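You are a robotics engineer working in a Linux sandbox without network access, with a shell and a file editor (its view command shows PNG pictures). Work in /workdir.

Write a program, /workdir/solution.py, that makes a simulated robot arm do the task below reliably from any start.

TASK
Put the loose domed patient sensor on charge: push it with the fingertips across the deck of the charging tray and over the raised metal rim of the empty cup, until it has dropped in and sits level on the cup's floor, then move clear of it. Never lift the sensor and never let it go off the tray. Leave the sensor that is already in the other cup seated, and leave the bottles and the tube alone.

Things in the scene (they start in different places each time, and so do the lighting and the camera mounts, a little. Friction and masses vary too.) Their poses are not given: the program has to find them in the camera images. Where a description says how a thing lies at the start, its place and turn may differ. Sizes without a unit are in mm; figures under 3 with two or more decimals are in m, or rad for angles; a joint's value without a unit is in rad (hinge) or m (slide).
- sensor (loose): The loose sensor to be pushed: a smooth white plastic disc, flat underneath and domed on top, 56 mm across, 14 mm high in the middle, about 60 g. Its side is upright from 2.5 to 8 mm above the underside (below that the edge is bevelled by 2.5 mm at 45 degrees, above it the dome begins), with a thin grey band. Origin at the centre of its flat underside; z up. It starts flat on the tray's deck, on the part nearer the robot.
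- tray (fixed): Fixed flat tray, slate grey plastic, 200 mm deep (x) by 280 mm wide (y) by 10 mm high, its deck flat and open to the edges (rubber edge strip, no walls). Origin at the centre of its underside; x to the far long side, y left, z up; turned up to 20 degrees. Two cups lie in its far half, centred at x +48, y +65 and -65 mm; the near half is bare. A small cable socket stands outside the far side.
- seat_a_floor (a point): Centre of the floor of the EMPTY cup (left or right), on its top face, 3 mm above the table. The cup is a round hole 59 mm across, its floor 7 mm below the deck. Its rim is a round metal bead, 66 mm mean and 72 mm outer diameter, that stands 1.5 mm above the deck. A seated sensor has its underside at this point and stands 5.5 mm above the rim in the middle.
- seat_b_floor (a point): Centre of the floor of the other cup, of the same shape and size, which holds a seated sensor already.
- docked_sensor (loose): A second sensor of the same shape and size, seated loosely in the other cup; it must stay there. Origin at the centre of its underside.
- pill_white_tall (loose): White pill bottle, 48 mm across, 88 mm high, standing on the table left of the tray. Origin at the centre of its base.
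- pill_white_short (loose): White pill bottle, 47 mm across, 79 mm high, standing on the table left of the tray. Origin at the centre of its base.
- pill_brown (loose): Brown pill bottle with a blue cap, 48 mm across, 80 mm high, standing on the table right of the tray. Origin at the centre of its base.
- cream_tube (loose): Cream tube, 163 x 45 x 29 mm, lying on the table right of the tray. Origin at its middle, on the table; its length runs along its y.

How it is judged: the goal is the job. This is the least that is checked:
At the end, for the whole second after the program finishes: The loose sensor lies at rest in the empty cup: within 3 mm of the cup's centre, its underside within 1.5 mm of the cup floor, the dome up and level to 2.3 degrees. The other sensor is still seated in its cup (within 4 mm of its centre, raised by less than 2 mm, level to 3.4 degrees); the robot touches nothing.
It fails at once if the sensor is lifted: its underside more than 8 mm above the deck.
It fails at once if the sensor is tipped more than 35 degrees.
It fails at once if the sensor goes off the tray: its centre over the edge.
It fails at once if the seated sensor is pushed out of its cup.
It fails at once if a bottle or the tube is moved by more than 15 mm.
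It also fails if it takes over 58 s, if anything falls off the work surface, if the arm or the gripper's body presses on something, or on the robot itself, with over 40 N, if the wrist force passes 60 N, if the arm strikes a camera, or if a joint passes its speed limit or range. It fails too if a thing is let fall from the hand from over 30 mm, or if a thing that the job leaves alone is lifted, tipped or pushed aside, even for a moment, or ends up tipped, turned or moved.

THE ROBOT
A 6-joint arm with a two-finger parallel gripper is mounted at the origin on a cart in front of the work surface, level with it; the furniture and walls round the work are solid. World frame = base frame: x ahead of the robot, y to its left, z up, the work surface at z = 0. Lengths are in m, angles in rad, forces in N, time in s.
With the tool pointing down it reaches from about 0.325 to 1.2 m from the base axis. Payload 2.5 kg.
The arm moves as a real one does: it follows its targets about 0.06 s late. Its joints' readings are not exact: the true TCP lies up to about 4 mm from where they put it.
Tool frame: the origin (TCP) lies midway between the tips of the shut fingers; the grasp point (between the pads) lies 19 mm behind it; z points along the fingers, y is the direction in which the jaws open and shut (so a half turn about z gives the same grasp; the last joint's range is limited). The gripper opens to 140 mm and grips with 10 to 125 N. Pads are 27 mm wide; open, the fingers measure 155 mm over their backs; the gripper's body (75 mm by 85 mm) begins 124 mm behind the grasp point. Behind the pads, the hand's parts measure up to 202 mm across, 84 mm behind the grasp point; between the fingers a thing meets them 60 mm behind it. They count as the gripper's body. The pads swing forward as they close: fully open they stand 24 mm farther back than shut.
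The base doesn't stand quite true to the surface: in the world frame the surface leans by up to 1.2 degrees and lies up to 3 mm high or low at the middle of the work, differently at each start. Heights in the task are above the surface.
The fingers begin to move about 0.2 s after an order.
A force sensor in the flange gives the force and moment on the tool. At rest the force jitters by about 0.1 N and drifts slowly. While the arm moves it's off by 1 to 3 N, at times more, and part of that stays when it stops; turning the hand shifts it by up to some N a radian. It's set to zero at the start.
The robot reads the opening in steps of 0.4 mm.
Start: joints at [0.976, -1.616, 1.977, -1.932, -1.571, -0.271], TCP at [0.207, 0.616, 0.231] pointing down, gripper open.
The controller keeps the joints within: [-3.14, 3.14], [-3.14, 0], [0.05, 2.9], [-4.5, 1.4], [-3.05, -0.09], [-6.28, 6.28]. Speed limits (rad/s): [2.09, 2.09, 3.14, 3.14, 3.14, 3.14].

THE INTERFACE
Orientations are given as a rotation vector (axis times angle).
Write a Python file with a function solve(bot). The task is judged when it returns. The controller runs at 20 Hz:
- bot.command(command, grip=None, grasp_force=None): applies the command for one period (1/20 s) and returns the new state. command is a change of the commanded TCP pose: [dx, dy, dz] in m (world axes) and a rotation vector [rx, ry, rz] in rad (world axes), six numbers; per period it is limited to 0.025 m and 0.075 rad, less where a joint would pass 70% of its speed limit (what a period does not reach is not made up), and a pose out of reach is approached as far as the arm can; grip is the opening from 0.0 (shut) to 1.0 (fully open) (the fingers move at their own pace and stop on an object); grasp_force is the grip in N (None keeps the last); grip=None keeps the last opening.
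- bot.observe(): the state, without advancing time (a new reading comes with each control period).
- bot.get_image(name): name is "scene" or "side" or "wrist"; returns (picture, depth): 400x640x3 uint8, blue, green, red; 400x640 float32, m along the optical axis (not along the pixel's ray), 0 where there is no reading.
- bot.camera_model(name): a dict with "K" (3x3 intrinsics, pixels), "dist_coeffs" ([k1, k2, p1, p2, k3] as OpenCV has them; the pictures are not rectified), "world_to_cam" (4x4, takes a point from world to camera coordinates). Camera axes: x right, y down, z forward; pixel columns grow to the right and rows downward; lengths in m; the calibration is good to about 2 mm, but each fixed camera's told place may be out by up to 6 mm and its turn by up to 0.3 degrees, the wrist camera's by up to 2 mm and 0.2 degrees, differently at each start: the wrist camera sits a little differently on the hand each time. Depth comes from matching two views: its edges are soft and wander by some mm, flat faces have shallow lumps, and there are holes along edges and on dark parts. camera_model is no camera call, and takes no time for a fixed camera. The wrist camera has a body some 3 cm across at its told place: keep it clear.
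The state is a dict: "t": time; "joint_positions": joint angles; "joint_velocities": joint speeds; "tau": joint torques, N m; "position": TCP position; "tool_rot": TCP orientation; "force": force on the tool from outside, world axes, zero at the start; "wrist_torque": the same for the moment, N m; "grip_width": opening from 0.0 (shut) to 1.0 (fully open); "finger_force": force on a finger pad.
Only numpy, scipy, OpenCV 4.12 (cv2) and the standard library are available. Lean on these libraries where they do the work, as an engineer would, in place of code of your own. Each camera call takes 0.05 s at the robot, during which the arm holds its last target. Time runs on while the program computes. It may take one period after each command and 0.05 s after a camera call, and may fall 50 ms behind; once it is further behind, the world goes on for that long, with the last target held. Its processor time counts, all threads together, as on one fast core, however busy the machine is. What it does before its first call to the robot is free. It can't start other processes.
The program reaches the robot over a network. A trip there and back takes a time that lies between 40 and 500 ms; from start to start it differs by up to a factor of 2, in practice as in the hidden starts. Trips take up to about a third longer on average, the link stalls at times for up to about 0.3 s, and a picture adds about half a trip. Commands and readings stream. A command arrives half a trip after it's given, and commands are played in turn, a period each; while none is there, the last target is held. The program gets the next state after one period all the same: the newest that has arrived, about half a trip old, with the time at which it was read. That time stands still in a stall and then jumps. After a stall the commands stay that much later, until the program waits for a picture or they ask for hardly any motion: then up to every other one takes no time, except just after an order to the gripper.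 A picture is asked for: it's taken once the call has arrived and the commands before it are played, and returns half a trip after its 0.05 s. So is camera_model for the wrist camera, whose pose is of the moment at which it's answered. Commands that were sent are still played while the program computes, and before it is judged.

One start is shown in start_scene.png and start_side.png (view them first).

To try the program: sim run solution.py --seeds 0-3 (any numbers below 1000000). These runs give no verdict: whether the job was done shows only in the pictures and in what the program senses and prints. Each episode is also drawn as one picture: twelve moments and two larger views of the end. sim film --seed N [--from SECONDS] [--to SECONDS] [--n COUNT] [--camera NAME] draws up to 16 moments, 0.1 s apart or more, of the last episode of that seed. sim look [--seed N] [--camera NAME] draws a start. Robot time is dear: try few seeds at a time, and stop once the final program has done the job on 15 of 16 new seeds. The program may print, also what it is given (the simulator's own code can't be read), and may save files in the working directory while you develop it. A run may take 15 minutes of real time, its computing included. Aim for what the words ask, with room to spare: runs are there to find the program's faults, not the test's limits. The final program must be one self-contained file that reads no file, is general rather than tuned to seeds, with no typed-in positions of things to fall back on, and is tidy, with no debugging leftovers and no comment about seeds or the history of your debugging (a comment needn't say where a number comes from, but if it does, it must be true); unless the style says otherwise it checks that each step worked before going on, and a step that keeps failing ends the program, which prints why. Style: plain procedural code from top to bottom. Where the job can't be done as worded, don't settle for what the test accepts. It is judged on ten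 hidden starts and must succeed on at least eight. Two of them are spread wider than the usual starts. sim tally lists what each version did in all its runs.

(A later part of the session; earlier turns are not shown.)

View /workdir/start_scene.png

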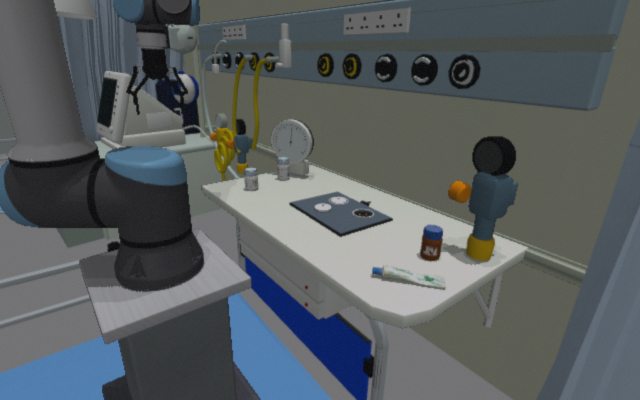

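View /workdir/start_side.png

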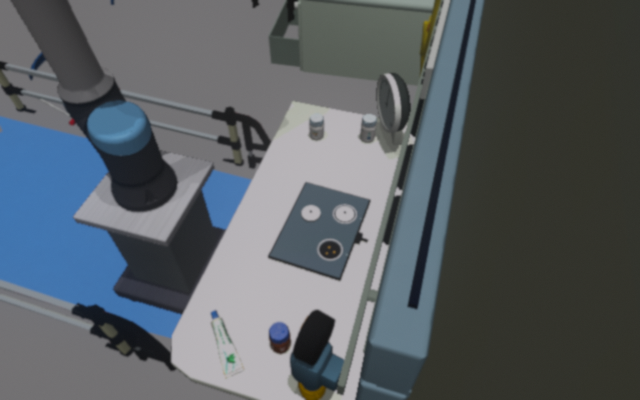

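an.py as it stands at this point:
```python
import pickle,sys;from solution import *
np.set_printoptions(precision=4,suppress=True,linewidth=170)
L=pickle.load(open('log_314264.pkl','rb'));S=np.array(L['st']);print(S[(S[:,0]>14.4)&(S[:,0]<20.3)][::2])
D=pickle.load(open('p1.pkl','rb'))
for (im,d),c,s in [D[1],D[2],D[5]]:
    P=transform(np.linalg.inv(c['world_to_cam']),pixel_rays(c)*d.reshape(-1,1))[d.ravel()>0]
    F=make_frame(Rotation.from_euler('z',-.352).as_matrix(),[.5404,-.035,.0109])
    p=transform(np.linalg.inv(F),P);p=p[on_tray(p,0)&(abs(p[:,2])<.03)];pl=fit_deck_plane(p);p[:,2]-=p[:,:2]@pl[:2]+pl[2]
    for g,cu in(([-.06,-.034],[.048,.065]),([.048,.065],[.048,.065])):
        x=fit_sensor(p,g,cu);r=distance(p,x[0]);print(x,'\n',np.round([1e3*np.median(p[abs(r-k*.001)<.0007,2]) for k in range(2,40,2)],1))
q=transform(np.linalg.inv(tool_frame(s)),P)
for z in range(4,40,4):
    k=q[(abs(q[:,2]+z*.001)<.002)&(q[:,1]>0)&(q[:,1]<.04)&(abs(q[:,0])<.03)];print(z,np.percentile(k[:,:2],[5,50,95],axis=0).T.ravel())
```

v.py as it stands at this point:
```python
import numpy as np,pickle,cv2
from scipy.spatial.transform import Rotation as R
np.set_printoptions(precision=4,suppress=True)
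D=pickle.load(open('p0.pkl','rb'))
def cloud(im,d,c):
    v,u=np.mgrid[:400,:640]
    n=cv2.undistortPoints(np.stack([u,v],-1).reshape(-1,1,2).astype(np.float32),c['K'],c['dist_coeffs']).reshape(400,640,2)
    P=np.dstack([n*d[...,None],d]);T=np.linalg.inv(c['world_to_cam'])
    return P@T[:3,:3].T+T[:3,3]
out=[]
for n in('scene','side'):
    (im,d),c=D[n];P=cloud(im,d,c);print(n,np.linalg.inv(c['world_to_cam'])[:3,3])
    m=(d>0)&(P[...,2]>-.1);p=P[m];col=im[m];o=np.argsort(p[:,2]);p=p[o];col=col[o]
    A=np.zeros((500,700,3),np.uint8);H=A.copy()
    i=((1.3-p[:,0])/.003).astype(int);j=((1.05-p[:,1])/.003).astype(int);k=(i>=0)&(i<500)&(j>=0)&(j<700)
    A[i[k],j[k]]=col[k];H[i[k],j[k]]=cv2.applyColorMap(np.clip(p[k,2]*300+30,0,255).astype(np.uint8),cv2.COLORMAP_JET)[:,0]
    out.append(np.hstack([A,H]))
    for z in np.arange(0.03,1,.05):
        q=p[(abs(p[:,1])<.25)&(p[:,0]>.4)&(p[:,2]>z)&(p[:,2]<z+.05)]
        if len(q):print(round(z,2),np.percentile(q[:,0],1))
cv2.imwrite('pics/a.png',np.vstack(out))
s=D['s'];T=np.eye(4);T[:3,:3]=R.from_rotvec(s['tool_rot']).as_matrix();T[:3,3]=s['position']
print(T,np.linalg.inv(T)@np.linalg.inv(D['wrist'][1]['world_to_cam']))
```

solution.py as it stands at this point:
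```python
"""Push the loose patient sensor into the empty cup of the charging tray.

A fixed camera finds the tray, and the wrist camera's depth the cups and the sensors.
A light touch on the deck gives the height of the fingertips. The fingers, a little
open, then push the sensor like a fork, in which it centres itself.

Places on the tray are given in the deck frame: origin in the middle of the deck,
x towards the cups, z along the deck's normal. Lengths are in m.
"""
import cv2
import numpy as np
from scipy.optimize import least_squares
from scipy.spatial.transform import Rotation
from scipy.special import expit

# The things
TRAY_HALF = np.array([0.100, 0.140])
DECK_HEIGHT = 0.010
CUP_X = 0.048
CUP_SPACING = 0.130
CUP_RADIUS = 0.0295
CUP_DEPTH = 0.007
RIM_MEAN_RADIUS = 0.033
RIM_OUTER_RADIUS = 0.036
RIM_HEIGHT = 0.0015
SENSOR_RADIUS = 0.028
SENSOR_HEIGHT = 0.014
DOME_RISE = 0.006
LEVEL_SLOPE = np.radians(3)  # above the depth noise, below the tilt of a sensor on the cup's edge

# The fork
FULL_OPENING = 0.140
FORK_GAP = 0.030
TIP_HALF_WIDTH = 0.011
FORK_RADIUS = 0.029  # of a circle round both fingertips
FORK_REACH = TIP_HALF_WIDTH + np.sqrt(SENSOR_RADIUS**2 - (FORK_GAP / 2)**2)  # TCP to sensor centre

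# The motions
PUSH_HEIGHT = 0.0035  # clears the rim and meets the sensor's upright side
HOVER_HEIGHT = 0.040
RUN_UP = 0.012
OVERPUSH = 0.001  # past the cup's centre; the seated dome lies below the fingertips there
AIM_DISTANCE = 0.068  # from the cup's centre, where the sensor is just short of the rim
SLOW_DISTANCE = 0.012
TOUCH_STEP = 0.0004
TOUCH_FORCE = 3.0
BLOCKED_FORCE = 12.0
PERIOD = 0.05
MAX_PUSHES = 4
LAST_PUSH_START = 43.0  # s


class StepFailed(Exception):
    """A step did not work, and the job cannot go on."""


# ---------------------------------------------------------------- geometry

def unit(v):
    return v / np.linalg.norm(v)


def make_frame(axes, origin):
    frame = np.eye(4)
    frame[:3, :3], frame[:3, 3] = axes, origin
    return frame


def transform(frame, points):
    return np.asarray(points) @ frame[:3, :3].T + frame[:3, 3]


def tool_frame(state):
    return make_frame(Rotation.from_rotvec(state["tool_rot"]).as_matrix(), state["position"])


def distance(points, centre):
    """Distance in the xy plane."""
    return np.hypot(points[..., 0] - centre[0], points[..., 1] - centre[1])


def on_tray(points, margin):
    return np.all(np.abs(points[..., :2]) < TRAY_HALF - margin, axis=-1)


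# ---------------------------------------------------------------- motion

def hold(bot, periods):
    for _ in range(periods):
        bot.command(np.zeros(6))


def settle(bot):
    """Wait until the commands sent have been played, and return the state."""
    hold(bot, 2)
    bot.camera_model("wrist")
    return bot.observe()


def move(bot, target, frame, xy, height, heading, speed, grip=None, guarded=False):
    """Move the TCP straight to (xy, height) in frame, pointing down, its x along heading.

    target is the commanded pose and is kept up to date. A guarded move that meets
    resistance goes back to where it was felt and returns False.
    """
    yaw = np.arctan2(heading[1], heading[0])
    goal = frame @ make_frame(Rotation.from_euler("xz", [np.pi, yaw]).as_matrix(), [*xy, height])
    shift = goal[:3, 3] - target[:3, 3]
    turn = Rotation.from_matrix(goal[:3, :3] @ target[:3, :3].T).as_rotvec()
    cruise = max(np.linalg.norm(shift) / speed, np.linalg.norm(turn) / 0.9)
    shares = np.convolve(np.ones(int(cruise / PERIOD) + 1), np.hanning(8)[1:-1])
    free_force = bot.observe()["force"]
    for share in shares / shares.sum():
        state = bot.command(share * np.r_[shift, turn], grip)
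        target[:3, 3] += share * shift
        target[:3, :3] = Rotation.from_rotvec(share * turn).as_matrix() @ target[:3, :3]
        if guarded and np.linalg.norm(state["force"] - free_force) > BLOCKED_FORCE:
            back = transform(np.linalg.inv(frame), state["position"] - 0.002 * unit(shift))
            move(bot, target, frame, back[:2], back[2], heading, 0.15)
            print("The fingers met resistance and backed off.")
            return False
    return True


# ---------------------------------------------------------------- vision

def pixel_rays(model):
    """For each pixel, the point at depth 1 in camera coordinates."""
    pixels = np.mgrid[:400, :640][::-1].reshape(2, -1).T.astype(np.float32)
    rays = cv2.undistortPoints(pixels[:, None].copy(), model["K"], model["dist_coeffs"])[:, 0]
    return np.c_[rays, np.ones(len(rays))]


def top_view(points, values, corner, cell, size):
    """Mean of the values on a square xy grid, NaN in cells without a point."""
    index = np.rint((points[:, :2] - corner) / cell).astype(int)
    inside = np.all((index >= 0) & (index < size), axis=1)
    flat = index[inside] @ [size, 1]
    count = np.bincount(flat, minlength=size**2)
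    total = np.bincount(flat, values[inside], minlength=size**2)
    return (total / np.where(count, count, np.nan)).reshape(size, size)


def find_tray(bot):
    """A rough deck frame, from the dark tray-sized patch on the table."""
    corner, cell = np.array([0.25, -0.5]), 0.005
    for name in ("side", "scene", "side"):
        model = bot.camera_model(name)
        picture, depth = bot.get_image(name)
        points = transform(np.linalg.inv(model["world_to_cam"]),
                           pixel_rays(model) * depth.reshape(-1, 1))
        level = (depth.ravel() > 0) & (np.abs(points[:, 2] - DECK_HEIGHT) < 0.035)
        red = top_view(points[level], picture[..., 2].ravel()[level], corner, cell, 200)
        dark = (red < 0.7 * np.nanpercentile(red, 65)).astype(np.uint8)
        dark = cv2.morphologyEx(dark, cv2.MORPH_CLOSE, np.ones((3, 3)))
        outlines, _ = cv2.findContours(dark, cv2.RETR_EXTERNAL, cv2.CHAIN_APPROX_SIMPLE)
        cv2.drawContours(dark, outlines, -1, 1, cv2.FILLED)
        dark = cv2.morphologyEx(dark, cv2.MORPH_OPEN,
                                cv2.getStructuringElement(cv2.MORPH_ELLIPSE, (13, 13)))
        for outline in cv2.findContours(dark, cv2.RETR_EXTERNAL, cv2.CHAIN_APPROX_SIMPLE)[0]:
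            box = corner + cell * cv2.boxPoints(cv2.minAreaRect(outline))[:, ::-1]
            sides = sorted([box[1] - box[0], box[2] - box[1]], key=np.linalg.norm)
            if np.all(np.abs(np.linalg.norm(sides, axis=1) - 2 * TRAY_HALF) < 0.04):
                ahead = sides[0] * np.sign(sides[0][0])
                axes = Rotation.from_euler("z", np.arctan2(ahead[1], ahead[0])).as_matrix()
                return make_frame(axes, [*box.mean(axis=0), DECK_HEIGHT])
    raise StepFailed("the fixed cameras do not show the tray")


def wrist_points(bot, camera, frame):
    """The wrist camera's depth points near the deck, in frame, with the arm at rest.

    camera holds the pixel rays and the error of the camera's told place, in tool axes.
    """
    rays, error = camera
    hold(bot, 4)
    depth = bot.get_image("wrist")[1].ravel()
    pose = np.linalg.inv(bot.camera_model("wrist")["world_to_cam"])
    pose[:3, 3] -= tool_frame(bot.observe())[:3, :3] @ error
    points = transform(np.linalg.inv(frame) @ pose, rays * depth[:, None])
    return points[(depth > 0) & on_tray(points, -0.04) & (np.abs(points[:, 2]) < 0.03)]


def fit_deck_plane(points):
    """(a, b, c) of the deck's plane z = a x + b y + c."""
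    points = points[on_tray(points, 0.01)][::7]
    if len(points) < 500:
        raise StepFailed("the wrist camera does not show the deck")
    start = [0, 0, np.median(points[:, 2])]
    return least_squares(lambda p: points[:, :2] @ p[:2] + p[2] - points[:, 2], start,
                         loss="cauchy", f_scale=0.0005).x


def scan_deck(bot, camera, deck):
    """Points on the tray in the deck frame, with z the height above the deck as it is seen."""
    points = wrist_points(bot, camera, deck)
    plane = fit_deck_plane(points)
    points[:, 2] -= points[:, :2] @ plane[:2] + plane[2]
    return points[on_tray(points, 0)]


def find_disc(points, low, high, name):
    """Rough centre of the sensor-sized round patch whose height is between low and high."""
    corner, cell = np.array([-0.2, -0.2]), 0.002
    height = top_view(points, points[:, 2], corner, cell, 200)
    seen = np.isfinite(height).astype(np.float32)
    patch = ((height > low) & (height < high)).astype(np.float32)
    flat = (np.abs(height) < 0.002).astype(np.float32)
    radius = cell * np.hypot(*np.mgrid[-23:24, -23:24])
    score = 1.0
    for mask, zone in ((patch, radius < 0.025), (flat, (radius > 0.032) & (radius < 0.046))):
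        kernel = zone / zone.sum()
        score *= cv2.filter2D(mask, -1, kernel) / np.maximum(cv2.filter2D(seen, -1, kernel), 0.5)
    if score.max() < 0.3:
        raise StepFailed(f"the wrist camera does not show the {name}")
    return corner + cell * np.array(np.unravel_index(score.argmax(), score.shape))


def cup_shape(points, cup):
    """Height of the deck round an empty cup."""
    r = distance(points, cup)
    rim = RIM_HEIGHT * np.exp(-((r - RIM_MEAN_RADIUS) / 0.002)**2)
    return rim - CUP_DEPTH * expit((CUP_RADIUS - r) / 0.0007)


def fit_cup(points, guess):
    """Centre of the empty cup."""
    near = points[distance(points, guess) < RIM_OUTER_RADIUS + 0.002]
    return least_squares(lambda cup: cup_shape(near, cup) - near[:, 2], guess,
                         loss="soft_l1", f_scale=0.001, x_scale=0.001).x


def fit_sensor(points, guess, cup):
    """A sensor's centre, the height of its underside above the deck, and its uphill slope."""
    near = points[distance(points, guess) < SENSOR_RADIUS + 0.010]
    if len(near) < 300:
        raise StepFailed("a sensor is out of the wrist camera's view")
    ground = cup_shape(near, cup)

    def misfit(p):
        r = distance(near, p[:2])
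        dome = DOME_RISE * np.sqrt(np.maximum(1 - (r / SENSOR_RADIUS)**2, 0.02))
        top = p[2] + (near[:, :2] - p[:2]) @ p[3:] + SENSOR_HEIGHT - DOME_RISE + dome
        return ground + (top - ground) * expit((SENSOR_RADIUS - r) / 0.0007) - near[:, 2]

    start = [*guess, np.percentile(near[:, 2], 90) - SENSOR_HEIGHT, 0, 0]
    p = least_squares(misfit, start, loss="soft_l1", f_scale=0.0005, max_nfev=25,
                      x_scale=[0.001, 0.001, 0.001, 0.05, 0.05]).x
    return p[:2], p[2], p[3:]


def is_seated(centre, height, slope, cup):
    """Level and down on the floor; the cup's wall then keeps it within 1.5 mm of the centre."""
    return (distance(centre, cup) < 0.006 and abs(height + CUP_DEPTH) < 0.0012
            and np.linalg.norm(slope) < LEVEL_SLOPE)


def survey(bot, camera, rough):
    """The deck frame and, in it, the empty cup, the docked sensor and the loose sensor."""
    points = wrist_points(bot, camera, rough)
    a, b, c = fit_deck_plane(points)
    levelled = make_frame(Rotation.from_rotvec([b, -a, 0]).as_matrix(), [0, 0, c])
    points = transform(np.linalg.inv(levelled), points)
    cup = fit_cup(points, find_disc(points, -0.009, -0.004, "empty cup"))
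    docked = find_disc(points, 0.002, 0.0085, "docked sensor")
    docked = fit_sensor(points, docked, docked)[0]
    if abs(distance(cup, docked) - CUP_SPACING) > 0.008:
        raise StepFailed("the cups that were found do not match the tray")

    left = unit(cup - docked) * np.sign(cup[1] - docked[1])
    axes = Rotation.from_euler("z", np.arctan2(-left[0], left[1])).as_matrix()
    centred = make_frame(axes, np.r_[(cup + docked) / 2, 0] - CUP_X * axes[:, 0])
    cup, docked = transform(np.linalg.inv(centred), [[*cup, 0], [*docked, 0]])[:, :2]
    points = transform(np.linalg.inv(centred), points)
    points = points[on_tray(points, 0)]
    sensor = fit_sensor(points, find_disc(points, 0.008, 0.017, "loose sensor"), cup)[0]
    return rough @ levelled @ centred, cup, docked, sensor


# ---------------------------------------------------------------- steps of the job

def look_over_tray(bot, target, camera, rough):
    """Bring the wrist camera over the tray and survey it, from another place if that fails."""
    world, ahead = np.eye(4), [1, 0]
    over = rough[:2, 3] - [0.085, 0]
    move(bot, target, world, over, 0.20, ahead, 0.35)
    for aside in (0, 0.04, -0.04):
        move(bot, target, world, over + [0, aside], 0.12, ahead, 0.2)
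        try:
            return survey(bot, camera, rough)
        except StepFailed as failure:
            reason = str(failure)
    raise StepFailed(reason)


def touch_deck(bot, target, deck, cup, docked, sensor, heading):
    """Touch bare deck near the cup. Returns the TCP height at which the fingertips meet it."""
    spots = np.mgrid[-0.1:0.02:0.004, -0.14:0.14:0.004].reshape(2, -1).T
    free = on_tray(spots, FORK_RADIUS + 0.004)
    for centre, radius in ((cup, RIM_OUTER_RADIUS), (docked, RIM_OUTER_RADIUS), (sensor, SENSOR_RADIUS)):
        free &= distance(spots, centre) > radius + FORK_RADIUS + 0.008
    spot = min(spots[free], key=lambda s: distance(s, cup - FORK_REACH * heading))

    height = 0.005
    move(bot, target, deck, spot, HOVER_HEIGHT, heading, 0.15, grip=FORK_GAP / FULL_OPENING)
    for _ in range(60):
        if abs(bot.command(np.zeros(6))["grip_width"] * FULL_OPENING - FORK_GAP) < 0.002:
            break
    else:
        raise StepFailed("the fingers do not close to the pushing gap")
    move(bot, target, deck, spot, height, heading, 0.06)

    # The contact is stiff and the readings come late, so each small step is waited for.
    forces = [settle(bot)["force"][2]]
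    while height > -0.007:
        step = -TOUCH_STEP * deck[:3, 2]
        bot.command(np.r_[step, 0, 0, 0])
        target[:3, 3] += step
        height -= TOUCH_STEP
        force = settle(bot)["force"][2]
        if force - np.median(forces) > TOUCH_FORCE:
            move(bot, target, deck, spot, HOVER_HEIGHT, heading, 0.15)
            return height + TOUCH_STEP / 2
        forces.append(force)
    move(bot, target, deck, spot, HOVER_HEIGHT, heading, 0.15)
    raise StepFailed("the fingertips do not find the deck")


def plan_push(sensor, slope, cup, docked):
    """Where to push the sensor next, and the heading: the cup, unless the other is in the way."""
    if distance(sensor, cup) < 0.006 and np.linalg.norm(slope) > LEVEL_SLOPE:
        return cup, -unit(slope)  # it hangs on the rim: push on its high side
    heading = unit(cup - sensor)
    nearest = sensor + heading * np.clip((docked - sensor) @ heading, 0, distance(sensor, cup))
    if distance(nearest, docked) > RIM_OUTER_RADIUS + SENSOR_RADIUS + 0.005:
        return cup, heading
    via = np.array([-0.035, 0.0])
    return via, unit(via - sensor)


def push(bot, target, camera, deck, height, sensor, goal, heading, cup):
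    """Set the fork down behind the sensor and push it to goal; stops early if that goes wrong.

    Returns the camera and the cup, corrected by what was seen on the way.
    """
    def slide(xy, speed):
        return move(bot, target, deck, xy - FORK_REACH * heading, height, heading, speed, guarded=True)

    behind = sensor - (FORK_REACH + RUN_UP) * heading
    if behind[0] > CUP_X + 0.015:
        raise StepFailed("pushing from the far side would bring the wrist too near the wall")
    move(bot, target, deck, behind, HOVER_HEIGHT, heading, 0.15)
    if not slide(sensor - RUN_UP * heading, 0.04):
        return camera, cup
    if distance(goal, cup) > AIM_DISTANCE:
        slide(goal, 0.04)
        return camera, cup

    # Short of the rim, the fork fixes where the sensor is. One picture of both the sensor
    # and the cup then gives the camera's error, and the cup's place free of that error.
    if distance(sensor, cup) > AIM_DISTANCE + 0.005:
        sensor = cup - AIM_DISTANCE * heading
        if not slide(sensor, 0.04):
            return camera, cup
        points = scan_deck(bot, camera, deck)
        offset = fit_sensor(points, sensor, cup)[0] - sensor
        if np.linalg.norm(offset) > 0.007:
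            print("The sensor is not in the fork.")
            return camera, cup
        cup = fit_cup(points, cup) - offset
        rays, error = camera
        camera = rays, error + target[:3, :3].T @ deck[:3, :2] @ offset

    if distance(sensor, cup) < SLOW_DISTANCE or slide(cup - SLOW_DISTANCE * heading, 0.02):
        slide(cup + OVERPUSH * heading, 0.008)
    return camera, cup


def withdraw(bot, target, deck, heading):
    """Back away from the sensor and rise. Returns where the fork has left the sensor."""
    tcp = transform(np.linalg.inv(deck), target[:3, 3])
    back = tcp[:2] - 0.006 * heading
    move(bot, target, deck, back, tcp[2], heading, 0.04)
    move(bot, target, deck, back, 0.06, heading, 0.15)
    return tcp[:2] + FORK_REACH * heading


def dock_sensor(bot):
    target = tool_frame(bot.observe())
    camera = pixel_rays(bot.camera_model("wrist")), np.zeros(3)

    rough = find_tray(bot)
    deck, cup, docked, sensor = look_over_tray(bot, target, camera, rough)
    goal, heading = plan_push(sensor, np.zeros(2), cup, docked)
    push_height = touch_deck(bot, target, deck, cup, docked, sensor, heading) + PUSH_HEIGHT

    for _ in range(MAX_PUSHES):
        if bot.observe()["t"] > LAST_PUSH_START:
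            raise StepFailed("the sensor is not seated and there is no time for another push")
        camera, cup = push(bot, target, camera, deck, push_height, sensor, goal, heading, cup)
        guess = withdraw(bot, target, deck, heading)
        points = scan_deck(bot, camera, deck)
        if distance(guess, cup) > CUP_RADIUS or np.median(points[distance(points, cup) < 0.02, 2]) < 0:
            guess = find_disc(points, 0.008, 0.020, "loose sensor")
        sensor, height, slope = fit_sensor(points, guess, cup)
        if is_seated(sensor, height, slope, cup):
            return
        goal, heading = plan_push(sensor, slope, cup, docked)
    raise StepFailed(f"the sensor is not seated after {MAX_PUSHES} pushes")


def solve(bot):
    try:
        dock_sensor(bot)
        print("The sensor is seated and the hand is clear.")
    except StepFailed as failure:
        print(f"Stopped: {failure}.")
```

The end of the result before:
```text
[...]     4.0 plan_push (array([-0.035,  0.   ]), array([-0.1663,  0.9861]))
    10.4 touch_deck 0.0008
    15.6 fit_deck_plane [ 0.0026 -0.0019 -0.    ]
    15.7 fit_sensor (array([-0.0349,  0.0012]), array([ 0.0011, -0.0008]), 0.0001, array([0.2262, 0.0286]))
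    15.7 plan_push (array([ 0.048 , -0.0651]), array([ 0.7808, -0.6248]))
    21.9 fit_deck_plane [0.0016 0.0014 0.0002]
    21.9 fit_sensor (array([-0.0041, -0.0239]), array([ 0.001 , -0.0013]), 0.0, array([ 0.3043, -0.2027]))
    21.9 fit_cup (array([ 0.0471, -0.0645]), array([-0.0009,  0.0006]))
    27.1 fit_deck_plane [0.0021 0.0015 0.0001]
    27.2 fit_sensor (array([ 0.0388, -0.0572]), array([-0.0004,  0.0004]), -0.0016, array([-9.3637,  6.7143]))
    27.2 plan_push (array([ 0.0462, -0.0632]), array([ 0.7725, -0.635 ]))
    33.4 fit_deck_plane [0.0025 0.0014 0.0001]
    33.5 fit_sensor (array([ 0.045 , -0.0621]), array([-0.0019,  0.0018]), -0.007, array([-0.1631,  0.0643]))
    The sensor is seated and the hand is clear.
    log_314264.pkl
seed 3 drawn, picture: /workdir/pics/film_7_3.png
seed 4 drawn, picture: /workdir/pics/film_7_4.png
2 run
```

```bash
cd /workdir; cat > ed.py <<'E'
s=open('solution.py').read()
def rep(a,b):
    global s
    assert s.count(a)==1,a
    s=s.replace(a,b)
rep("TOUCH_STEP = 0.0004","TOUCH_STEP = 0.0003")
rep('''    if distance(sensor, cup) > AIM_DISTANCE + 0.005:
        sensor = cup - AIM_DISTANCE * heading
''','''    if distance(sensor, cup) > 0.05:
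        sensor = cup - min(AIM_DISTANCE, distance(sensor, cup) - 0.008) * heading
''')
rep("# Short of the rim, the fork fixes","# Once it pushes, the fork fixes")
rep("        cup = fit_cup(points, cup) - offset\n","        uncovered = distance(points, sensor + offset) > SENSOR_RADIUS + 0.003\n        cup = fit_cup(points[uncovered], cup) - offset\n")
rep("def dock_sensor(bot):\n",'def dock_sensor(bot):\n    """Do the job. Returns the seated sensor\'s height above the cup\'s floor and its tilt."""\n')
rep("cup):\n            return\n","cup):\n            return height + CUP_DEPTH, np.linalg.norm(slope)\n")
rep('''        dock_sensor(bot)
        print("The sensor is seated and the hand is clear.")''','''        height, tilt = dock_sensor(bot)
        print(f"The sensor is seated (seen {1000 * height:+.1f} mm from the floor, "
              f"{np.degrees(tilt):.1f} degrees from level) and the hand is clear.")''')
open('solution.py','w').write(s)
E
python3 ed.py; sim run solution.py --seeds 100-107
cat > mont.py <<'E'
import cv2,glob,sys,numpy as np
o=[]
for s in range(int(sys.argv[1]),int(sys.argv[1])+8):
    im=cv2.resize(cv2.imread(glob.glob(f'pics/film_*_{s}.png')[0])[675:],None,fx=.75,fy=.75,interpolation=cv2.INTER_AREA);cv2.putText(im,str(s),(80,25),0,.8,(0,0,255),2);o.append(im)
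cv2.imwrite('pics/a.png',np.vstack([np.hstack(o[i:i+2]) for i in range(0,8,2)]))
E
python3 mont.py 100
```

View /workdir/pics/a.png

```text
seed 100: ran (24.16 s, 0.13 s of it while the program computed)
  peaks (forces smoothed over 0.04 s; joint_speed as a share of its limit): {'wrist_N': 10.37, 'joint_speed': 0.39}
  printed:
    The sensor is seated (seen -0.2 mm from the floor, 0.7 degrees from level) and the hand is clear.
seed 101: ran (25.29 s, 0.12 s of it while the program computed)
  peaks (forces smoothed over 0.04 s; joint_speed as a share of its limit): {'wrist_N': 9.69, 'joint_speed': 0.45}
  printed:
    The sensor is seated (seen -0.1 mm from the floor, 0.1 degrees from level) and the hand is clear.
seed 102: ran (23.83 s, 0.07 s of it while the program computed)
  peaks (forces smoothed over 0.04 s; joint_speed as a share of its limit): {'wrist_N': 17.4, 'joint_speed': 0.48}
  printed:
    The sensor is seated (seen -0.1 mm from the floor, 0.3 degrees from level) and the hand is clear.
seed 103: ran (22.37 s, 0.12 s of it while the program computed)
  peaks (forces smoothed over 0.04 s; joint_speed as a share of its limit): {'wrist_N': 14.25, 'joint_speed': 0.44}
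  printed:
    The sensor is seated (seen -0.0 mm from the floor, 0.2 degrees from level) and the hand is clear.
seed 104: ran (24.27 s, 0.12 s of it while the program computed)
  peaks (forces smoothed over 0.04 s; joint_speed as a share of its limit): {'wrist_N': 4.44, 'joint_speed': 0.39}
  printed:
    The sensor is seated (seen -0.1 mm from the floor, 0.1 degrees from level) and the hand is clear.
seed 105: ran (24.84 s, 0.14 s of it while the program computed)
  peaks (forces smoothed over 0.04 s; joint_speed as a share of its limit): {'wrist_N': 3.3, 'joint_speed': 0.39}
  printed:
    The sensor is seated (seen -0.0 mm from the floor, 0.4 degrees from level) and the hand is clear.
seed 106: ran (2.08 s, 0.05 s of it while the program computed)
  peaks (forces smoothed over 0.04 s; joint_speed as a share of its limit): {'wrist_N': 0.03, 'joint_speed': 0.0}
  printed:
    Stopped: the fixed cameras do not show the tray.
seed 107: ran (22.42 s, 0.12 s of it while the program computed)
  peaks (forces smoothed over 0.04 s; joint_speed as a share of its limit): {'wrist_N': 7.48, 'joint_speed': 0.42}
  printed:
    The sensor is seated (seen -0.0 mm from the floor, 0.4 degrees from level) and the hand is clear.
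seed 100 drawn, picture: /workdir/pics/film_15_100.png
seed 101 drawn, picture: /workdir/pics/film_15_101.png
seed 102 drawn, picture: /workdir/pics/film_15_102.png
seed 103 drawn, picture: /workdir/pics/film_15_103.png
seed 104 drawn, picture: /workdir/pics/film_15_104.png
seed 105 drawn, picture: /workdir/pics/film_15_105.png
seed 107 drawn, picture: /workdir/pics/film_15_107.png
8 run
Traceback (most recent call last):
  File "/workdir/mont.py", line 4, in <module>
    im=cv2.resize(cv2.imread(glob.glob(f'pics/film_*_{s}.png')[0])[675:],None,fx=.75,fy=.75,interpolation=cv2.INTER_AREA);cv2.putText(im,str(s),(80,25),0,.8,(0,0,255),2);o.append(im)
                             ~~~~~~~~~~~~~~~~~~~~~~~~~~~~~~~~~^^^
IndexError: list index out of range
```

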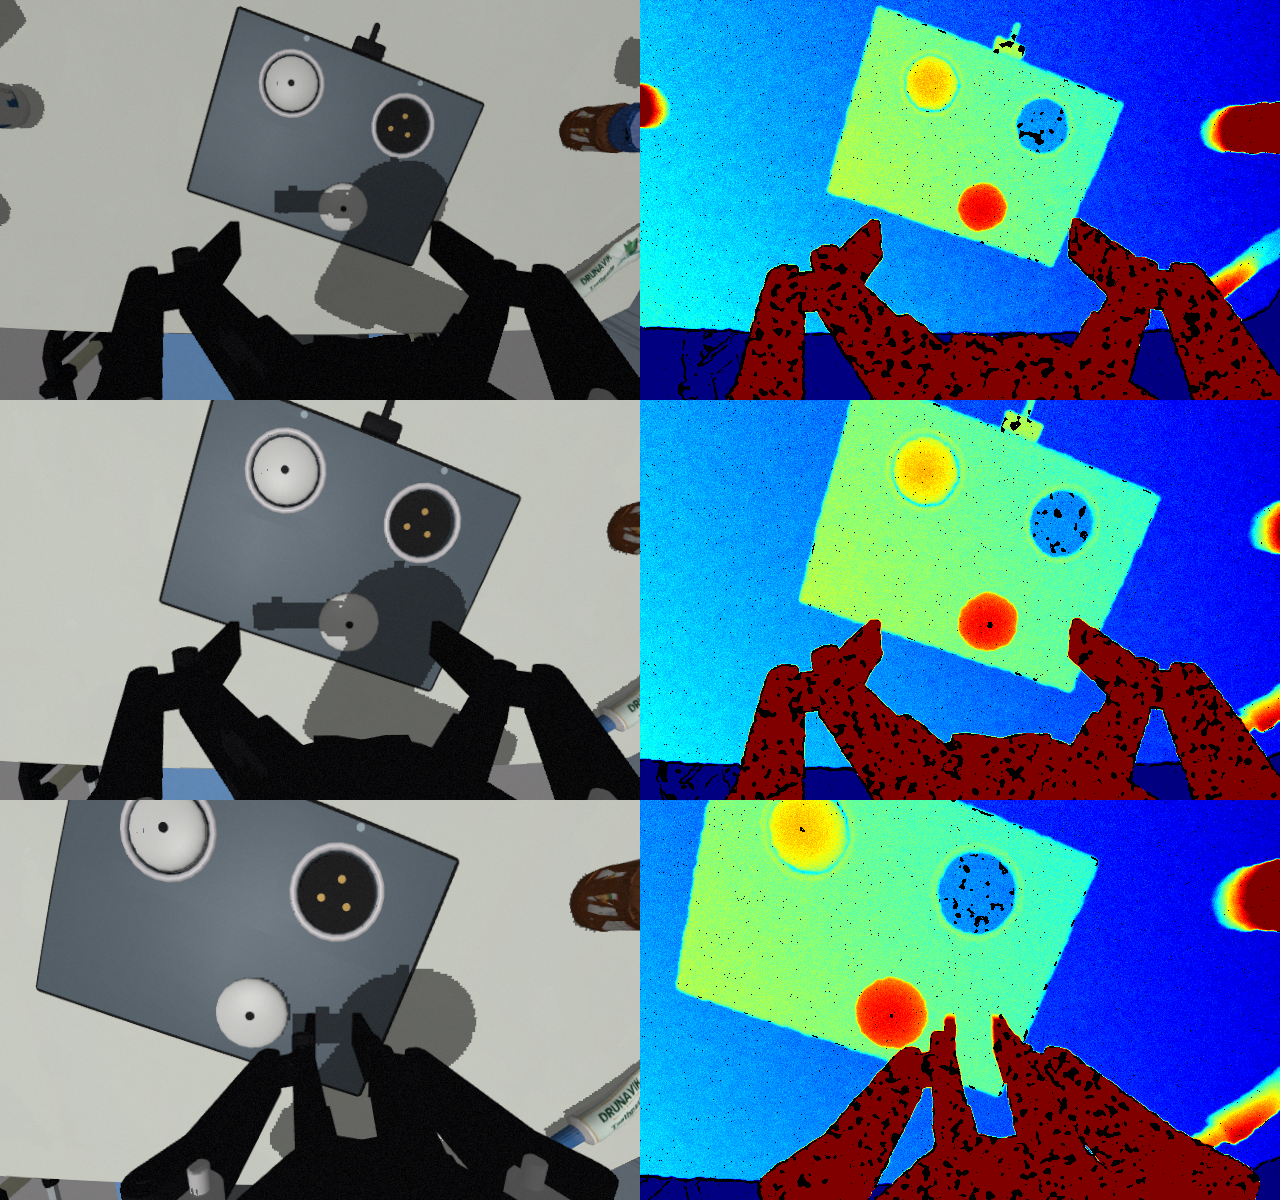

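```bash
cd /workdir; cat > probe.py <<'E'
import pickle
def solve(bot):
    D={n:(bot.get_image(n),bot.camera_model(n)) for n in ('side','scene')}
    n='fx_%d.pkl'%D['side'][0][0].sum();print(n);pickle.dump(D,open(n,'wb'))
E
sim run probe.py --seeds 106 | grep fx_; mv fx_* f106.pkl; sim run probe.py --seeds 10-20 | grep -c fx_
cat > an.py <<'E'
import pickle,glob;from solution import *
D=pickle.load(open('f106.pkl','rb'));o=[]
for n in D:
    (picture,depth),model=D[n]
    points = transform(np.linalg.inv(model["world_to_cam"]),pixel_rays(model) * depth.reshape(-1, 1))
    level = (depth.ravel() > 0) & (np.abs(points[:, 2] - DECK_HEIGHT) < 0.035)
    red = top_view(points[level], picture[..., 2].ravel()[level], np.array([.25,-.5]), .005, 200)
    h = top_view(points[level], points[level,2], np.array([.25,-.5]), .005, 200)
    dark = (red < 0.7 * np.nanpercentile(red, 65))
    a=np.nan_to_num(np.vstack([red[:130],dark[:130]*255,np.clip(h[:140]*6000+100,0,255)])).astype(np.uint8)
    o.append(np.hstack([picture,cv2.cvtColor(a,8)]))
cv2.imwrite('pics/a.png',cv2.resize(np.vstack(o),None,fx=1.5,fy=1.5))
E
python3 an.py
```

View /workdir/pics/a.png

```text
    fx_80798214.pkl
11
```

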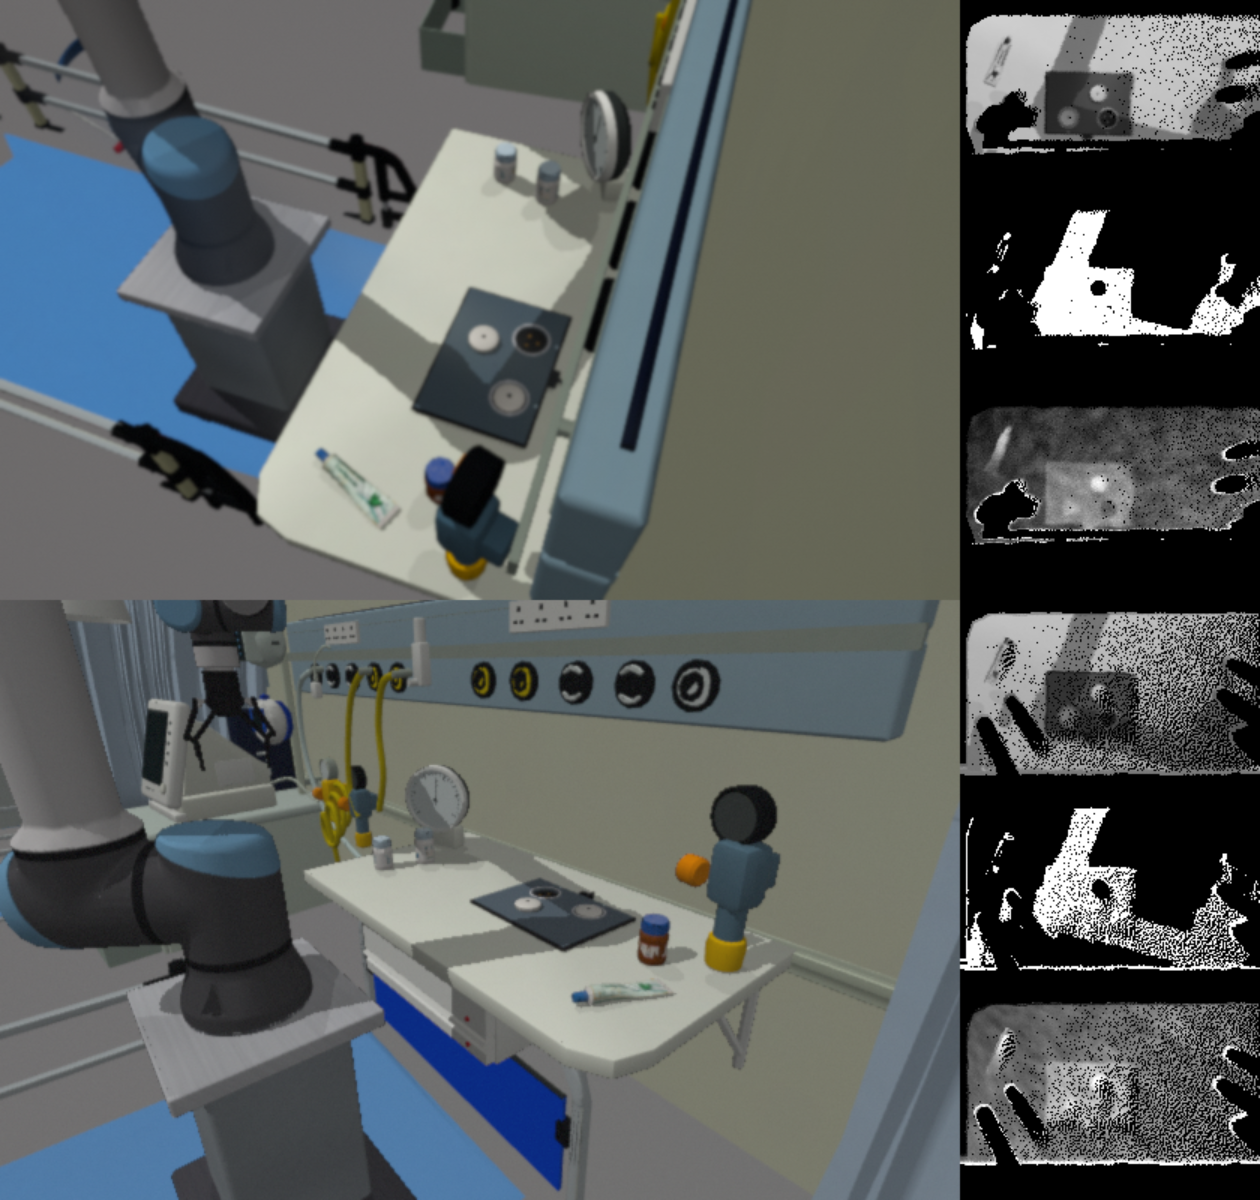

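```bash
cd /workdir; cat > ed.py <<'E'
s=open('solution.py').read()
a=s.index("def find_tray(");b=s.index("def wrist_points")
s=s[:a]+'''def tray_rectangle(mask, corner, cell):
    """The frame of a tray-sized patch in a top view's mask, or None."""
    mask = cv2.morphologyEx(mask.astype(np.uint8), cv2.MORPH_CLOSE, np.ones((3, 3)))
    outlines, _ = cv2.findContours(mask, cv2.RETR_EXTERNAL, cv2.CHAIN_APPROX_SIMPLE)
    cv2.drawContours(mask, outlines, -1, 1, cv2.FILLED)
    mask = cv2.morphologyEx(mask, cv2.MORPH_OPEN, cv2.getStructuringElement(cv2.MORPH_ELLIPSE, (9, 9)))
    for outline in cv2.findContours(mask, cv2.RETR_EXTERNAL, cv2.CHAIN_APPROX_SIMPLE)[0]:
        box = corner + cell * cv2.boxPoints(cv2.minAreaRect(outline))[:, ::-1]
        sides = sorted([box[1] - box[0], box[2] - box[1]], key=np.linalg.norm)
        if np.all(np.abs(np.linalg.norm(sides, axis=1) - 2 * TRAY_HALF) < 0.04):
            ahead = sides[0] * np.sign(sides[0][0])
            axes = Rotation.from_euler("z", np.arctan2(ahead[1], ahead[0])).as_matrix()
            return make_frame(axes, [*box.mean(axis=0), DECK_HEIGHT])
    return None


def find_tray(bot):
    """A rough deck frame. The slate tray is bluer than the table, in light and in shadow."""
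    corner, cell = np.array([0.25, -0.5]), 0.005
    for name in ("side", "scene", "side"):
        model = bot.camera_model(name)
        picture, depth = bot.get_image(name)
        points = transform(np.linalg.inv(model["world_to_cam"]),
                           pixel_rays(model) * depth.reshape(-1, 1))
        level = (depth.ravel() > 0) & (np.abs(points[:, 2] - DECK_HEIGHT) < 0.035)
        blue, _, red = cv2.blur(picture, (3, 3)).reshape(-1, 3)[level].T + 1.0
        blueness = top_view(points[level], np.log(blue / red), corner, cell, 200)
        for margin in (0.15, 0.1, 0.22):
            frame = tray_rectangle(blueness > np.nanmedian(blueness) + margin, corner, cell)
            if frame is not None:
                return frame
    raise StepFailed("the fixed cameras do not show the tray")


'''+s[b:]
open('solution.py','w').write(s)
E
python3 ed.py; cat > an.py <<'E'
import pickle,glob,solution as S,numpy as np
f0=S.tray_rectangle
def f(*a):
    r=f0(*a);print('none' if r is None else '(%.0f %.0f %.0f)'%(*r[:2,3]*1e3,np.degrees(np.arcsin(r[1,0]))),end=' ')
S.tray_rectangle=f
for fn in ['f106.pkl','p0.pkl']+glob.glob('fx_*'):
    D=pickle.load(open(fn,'rb'))
    class B:
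        get_image=lambda s,n:D[n][0];camera_model=lambda s,n:D[n][1]
    try:S.find_tray(B())
    except S.StepFailed:print()
E
python3 an.py | cut -c1-95
```

```text
(596 -74 -2) (595 -73 0) (595 -76 -2) (592 -70 0) (595 -68 0) none (596 -74 -2) (595 -73 0) (59
(540 -33 -18) (540 -34 -18) (542 -35 -19) (539 -44 -18) (543 -39 -18) none (540 -33 -18) (540 -
(519 -118 15) (521 -116 15) (520 -119 14) none (515 -110 15) none (519 -118 15) (521 -116 15) (
(590 -79 -15) (588 -79 -15) none (589 -88 -17) (593 -83 -15) none (590 -79 -15) (588 -79 -15) n
(582 145 -9) (583 144 -9) (583 142 -9) (580 139 -10) (582 142 -10) none (582 145 -9) (583 144 -
(560 -122 -6) (559 -120 -6) (559 -123 -7) (556 -117 -4) (561 -117 -6) none (560 -122 -6) (559 -
(488 177 -12) (487 178 -13) (487 178 -13) none (488 173 -12) none (488 177 -12) (487 178 -13) (
(502 10 -6) (500 11 -5) (500 9 -4) (506 21 -4) (508 29 -5) (503 17 -4) (502 10 -6) (500 11 -5) 
(569 170 -18) (570 170 -17) (569 169 -18) none (569 162 -19) none (569 170 -18) (570 170 -17) (
(507 60 0) (510 62 0) (510 62 0) (497 57 0) (505 57 0) none (507 60 0) (510 62 0) (510 62 0) 
(461 -20 -16) (463 -19 -16) (462 -21 -17) (465 -24 -17) (464 -26 -15) none (461 -20 -16) (463 -
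(531 -8 -18) (531 -7 -19) (529 -9 -18) (526 -8 -19) (527 -5 -19) none (531 -8 -18) (531 -7 -19)
(584 -11 -18) (584 -11 -18) (583 -13 -18) (570 -6 -16) (573 -4 -16) (570 -6 -16) (584 -11 -18)
```

```bash
cd /workdir; cat > ed.py <<'E'
s=open('solution.py').read()
def rep(a,b):
    global s
    assert s.count(a)==1,a
    s=s.replace(a,b)
rep("(0.15, 0.1, 0.22)","(0.12, 0.08, 0.18)")
rep("RUN_UP = ","MIN_REACH = 0.33  # from the base axis\nRUN_UP = ")
rep('''    return True


# ---------------------------------------------------------------- vision''','''    return True


def travel(bot, target, frame, xy, height, heading, speed, grip=None):
    """Move through free space and make sure that the arm has arrived."""
    for _ in range(2):
        move(bot, target, frame, xy, height, heading, speed, grip)
        for _ in range(4):
            reached = tool_frame(settle(bot))
            if np.allclose(reached, target, atol=0.002):
                return
        target[:] = reached
    raise StepFailed("the arm does not reach the place it is sent to")


# ---------------------------------------------------------------- vision''')
rep('''    over = rough[:2, 3] - [0.085, 0]
    move(bot, target, world, over, 0.20, ahead, 0.35)
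''','''    x, y = rough[:2, 3] - [0.085, 0]
    travel(bot, target, world, [max(x, MIN_REACH + 0.1), y], 0.20, ahead, 0.3)
''')
rep("move(bot, target, world, over + [0, aside], 0.12","travel(bot, target, world, [max(x, MIN_REACH + 0.03), y + aside], 0.12")
rep("move(bot, target, deck, spot, HOVER_HEIGHT, heading, 0.15, grip","travel(bot, target, deck, spot, HOVER_HEIGHT, heading, 0.15, grip")
rep('''    behind = sensor - (FORK_REACH + RUN_UP) * heading
    if behind[0] > CUP_X + 0.015:
        raise StepFailed("pushing from the far side would bring the wrist too near the wall")
    move(bot, target, deck, behind, HOVER_HEIGHT, heading, 0.15)
''','''    travel(bot, target, deck, set_down_point(sensor, heading), HOVER_HEIGHT, heading, 0.15)
''')
a=s.index("def plan_push(");b=s.index("def push(")
s=s[:a]+'''def set_down_point(sensor, heading):
    return sensor - (FORK_REACH + RUN_UP) * heading


def can_push(deck, start, goal, heading, docked):
    """Whether a push starts within reach, not from the wall's side, and clears the other cup."""
    behind = set_down_point(start, heading)
    nearest = start + heading * np.clip((docked - start) @ heading, 0, distance(start, goal))
    return (distance(transform(deck, [*behind, 0]), [0, 0]) > MIN_REACH
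            and behind[0] < CUP_X + 0.015
            and distance(behind, docked) > RIM_OUTER_RADIUS + FORK_RADIUS
            and distance(nearest, docked) > RIM_OUTER_RADIUS + SENSOR_RADIUS + 0.003)


def plan_push(deck, sensor, slope, cup, docked):
    """The next push's goal and heading: the cup, or else a point from which it can be reached."""
    hanging = distance(sensor, cup) < 0.006 and np.linalg.norm(slope) > LEVEL_SLOPE
    heading = -unit(slope) if hanging else unit(cup - sensor)
    if can_push(deck, sensor, cup, heading, docked):
        return cup, heading
    vias = np.mgrid[-0.06:-0.025:0.01, -0.1:0.101:0.01].reshape(2, -1).T
    vias = vias[distance(vias, sensor) > 0.015]
    for via in sorted(vias, key=lambda v: distance(v, sensor) + distance(v, cup)):
        if (can_push(deck, sensor, via, unit(via - sensor), docked)
                and can_push(deck, via, cup, unit(cup - via), docked, spare=0.005)):
            return via, unit(via - sensor)
    raise StepFailed("there is no free way to push the sensor to the cup")


'''+s[b:]
rep("def can_push(deck, start, goal, heading, docked):","def can_push(deck, start, goal, heading, docked, spare=0.0):")
rep("> MIN_REACH\n","> MIN_REACH + spare\n")
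rep("    return (distance(transform(deck","    clearance = min(RIM_OUTER_RADIUS + SENSOR_RADIUS + 0.004 + spare, distance(start, docked))\n    return (distance(transform(deck")
rep("distance(nearest, docked) > RIM_OUTER_RADIUS + SENSOR_RADIUS + 0.003","distance(nearest, docked) >= clearance")
s=s.replace("= plan_push(sensor","= plan_push(deck, sensor")
open('solution.py','w').write(s)
E
python3 ed.py; cat > an.py <<'E'
from solution import *
import collections,pickle,glob,os
c=collections.Counter()
spots = np.mgrid[-0.1:0.02:0.004, -0.14:0.14:0.004].reshape(2, -1).T
for tx in(.42,.45,.6):
 for yaw in(-.4,0,.4):
  d=make_frame(Rotation.from_euler('z',yaw).as_matrix(),[tx,0,.01])
  for x in(-.072,-.05,-.03,-.02):
   for y in np.arange(-.1,.11,.02):
    cup=np.array([.048,.065])
    try:g,h=plan_push(d,np.array([x,y]),np.zeros(2),cup,cup*[1,-1]);c[tx,g is cup]+=1
    except StepFailed:c[tx,'no']+=1;print(tx,yaw,x,y)
print(c)
for fn in sorted(glob.glob('fx_*'),key=os.path.getmtime):
    D=pickle.load(open(fn,'rb'))
    class B:
        get_image=lambda s,n:D[n][0];camera_model=lambda s,n:D[n][1]
    p=find_tray(B())[:2,3];print(p)
    if p[0]<.47:near=D['side'][0][0]
e={}
for s in range(10,21):
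    os.system(f'sim look --seed {s} --camera side >/dev/null');e[s]=cv2.absdiff(cv2.imread(f'pics/look_{s}.png'),near).mean()
open('near','w').write(str(min(e,key=e.get)))
E
python3 an.py; cat solution.py trace.txt > dev.py; sim run dev.py --seeds 106;  sim run dev.py --seeds $(cat near); cp pics/film_*_$(cat near).png pics/a.png
```

View /workdir/pics/a.png

```text
0.42 -0.4 -0.072 -0.1
0.42 -0.4 -0.072 -0.08
0.42 -0.4 -0.072 -0.06
0.42 -0.4 -0.072 -0.039999999999999994
0.42 -0.4 -0.072 -0.01999999999999999
0.42 0.4 -0.072 0.020000000000000018
0.42 0.4 -0.072 0.04000000000000001
0.42 0.4 -0.072 0.060000000000000026
0.42 0.4 -0.072 0.08000000000000004
0.42 0.4 -0.072 0.10000000000000003
Counter({(0.6, True): 114, (0.45, True): 106, (0.42, True): 76, (0.42, False): 46, (0.45, False): 26, (0.6, False): 18, (0.42, 'no'): 10})
[ 0.53000001 -0.00749996]
[0.48730354 0.17663556]
[ 0.5888018  -0.07955309]
[0.58405403 0.14432432]
[ 0.52133426 -0.11693673]
[0.57       0.16999997]
[0.50129313 0.01051726]
[ 0.55986347 -0.12116044]
[ 0.46094341 -0.01919813]
[ 0.58349998 -0.01199999]
[0.50749999 0.05999999]
seed 106: ran (25.1 s, 0.1 s of it while the program computed)
  peaks (forces smoothed over 0.04 s; joint_speed as a share of its limit): {'wrist_N': 10.2, 'joint_speed': 0.34}
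  printed:
    0.3 find_tray (array([ 0.595, -0.075,  0.01 ]), array([1., 0.]))
    4.9 fit_deck_plane [ 0.0076  0.0121 -0.0029]
    4.9 fit_cup (array([0.0471, 0.0633]), array([ 0.0011, -0.0007]))
    5.0 fit_sensor (array([ 0.043 , -0.0666]), array([ 0.001 , -0.0006]), -0.0071, array([-0.18  , -0.2343]))
    5.0 fit_sensor (array([-0.035 ,  0.0318]), array([ 0.001 , -0.0002]), -0.0002, array([ 0.7185, -0.3537]))
    5.0 survey (array([ 0.5921, -0.0752,  0.007 ]), array([ 0.9995, -0.0313]), array([0.048, 0.065]), array([ 0.048, -0.065]), array([-0.035 ,  0.0318]))
    5.0 plan_push (array([0.048, 0.065]), array([0.9285, 0.3713]))
    13.2 touch_deck -0.0005
    17.2 fit_deck_plane [ 0.0005 -0.0004  0.0002]
    17.2 fit_sensor (array([-0.0136,  0.04  ]), array([0.0015, 0.0002]), 0.0, array([0.2735, 0.3279]))
    17.2 fit_cup (array([0.0476, 0.0655]), array([-0.0004,  0.0005]))
    23.8 fit_deck_plane [ 0.0016 -0.0007  0.0001]
    23.8 fit_sensor (array([0.0446, 0.065 ]), array([-0.0024, -0.0007]), -0.0071, array([-0.0295,  0.2713]))
    The sensor is seated (seen -0.1 mm from the floor, 0.3 degrees from level) and the hand is clear.
    log_314264.pkl
seed 106 drawn, picture: /workdir/pics/film_28_106.png
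1 run
[ WARN:0@1.924] global loadsave.cpp:275 findDecoder imread_('pics/look_10.png'): can't open/read file: check file path/integrity
Traceback (most recent call last):
  File "/workdir/an.py", line 22, in <module>
    os.system(f'sim look --seed {s} --camera side >/dev/null');e[s]=cv2.absdiff(cv2.imread(f'pics/look_{s}.png'),near).mean()
                                                                    ~~~~~~~~~~~^^^^^^^^^^^^^^^^^^^^^^^^^^^^^^^^^^^^^^^
cv2.error: OpenCV(4.12.0) /io/opencv/modules/core/src/arithm.cpp:1155: error: (-215:Assertion failed) src1.empty() == src2.empty() in function 'absdiff'

cat: near: No such file or directory
usage: sim run [-h] [--seeds SEEDS] [--film] program
sim run: error: argument --seeds: expected one argument
cat: near: No such file or directory
cp: cannot stat 'pics/film_*_.png': No such file or directory
```

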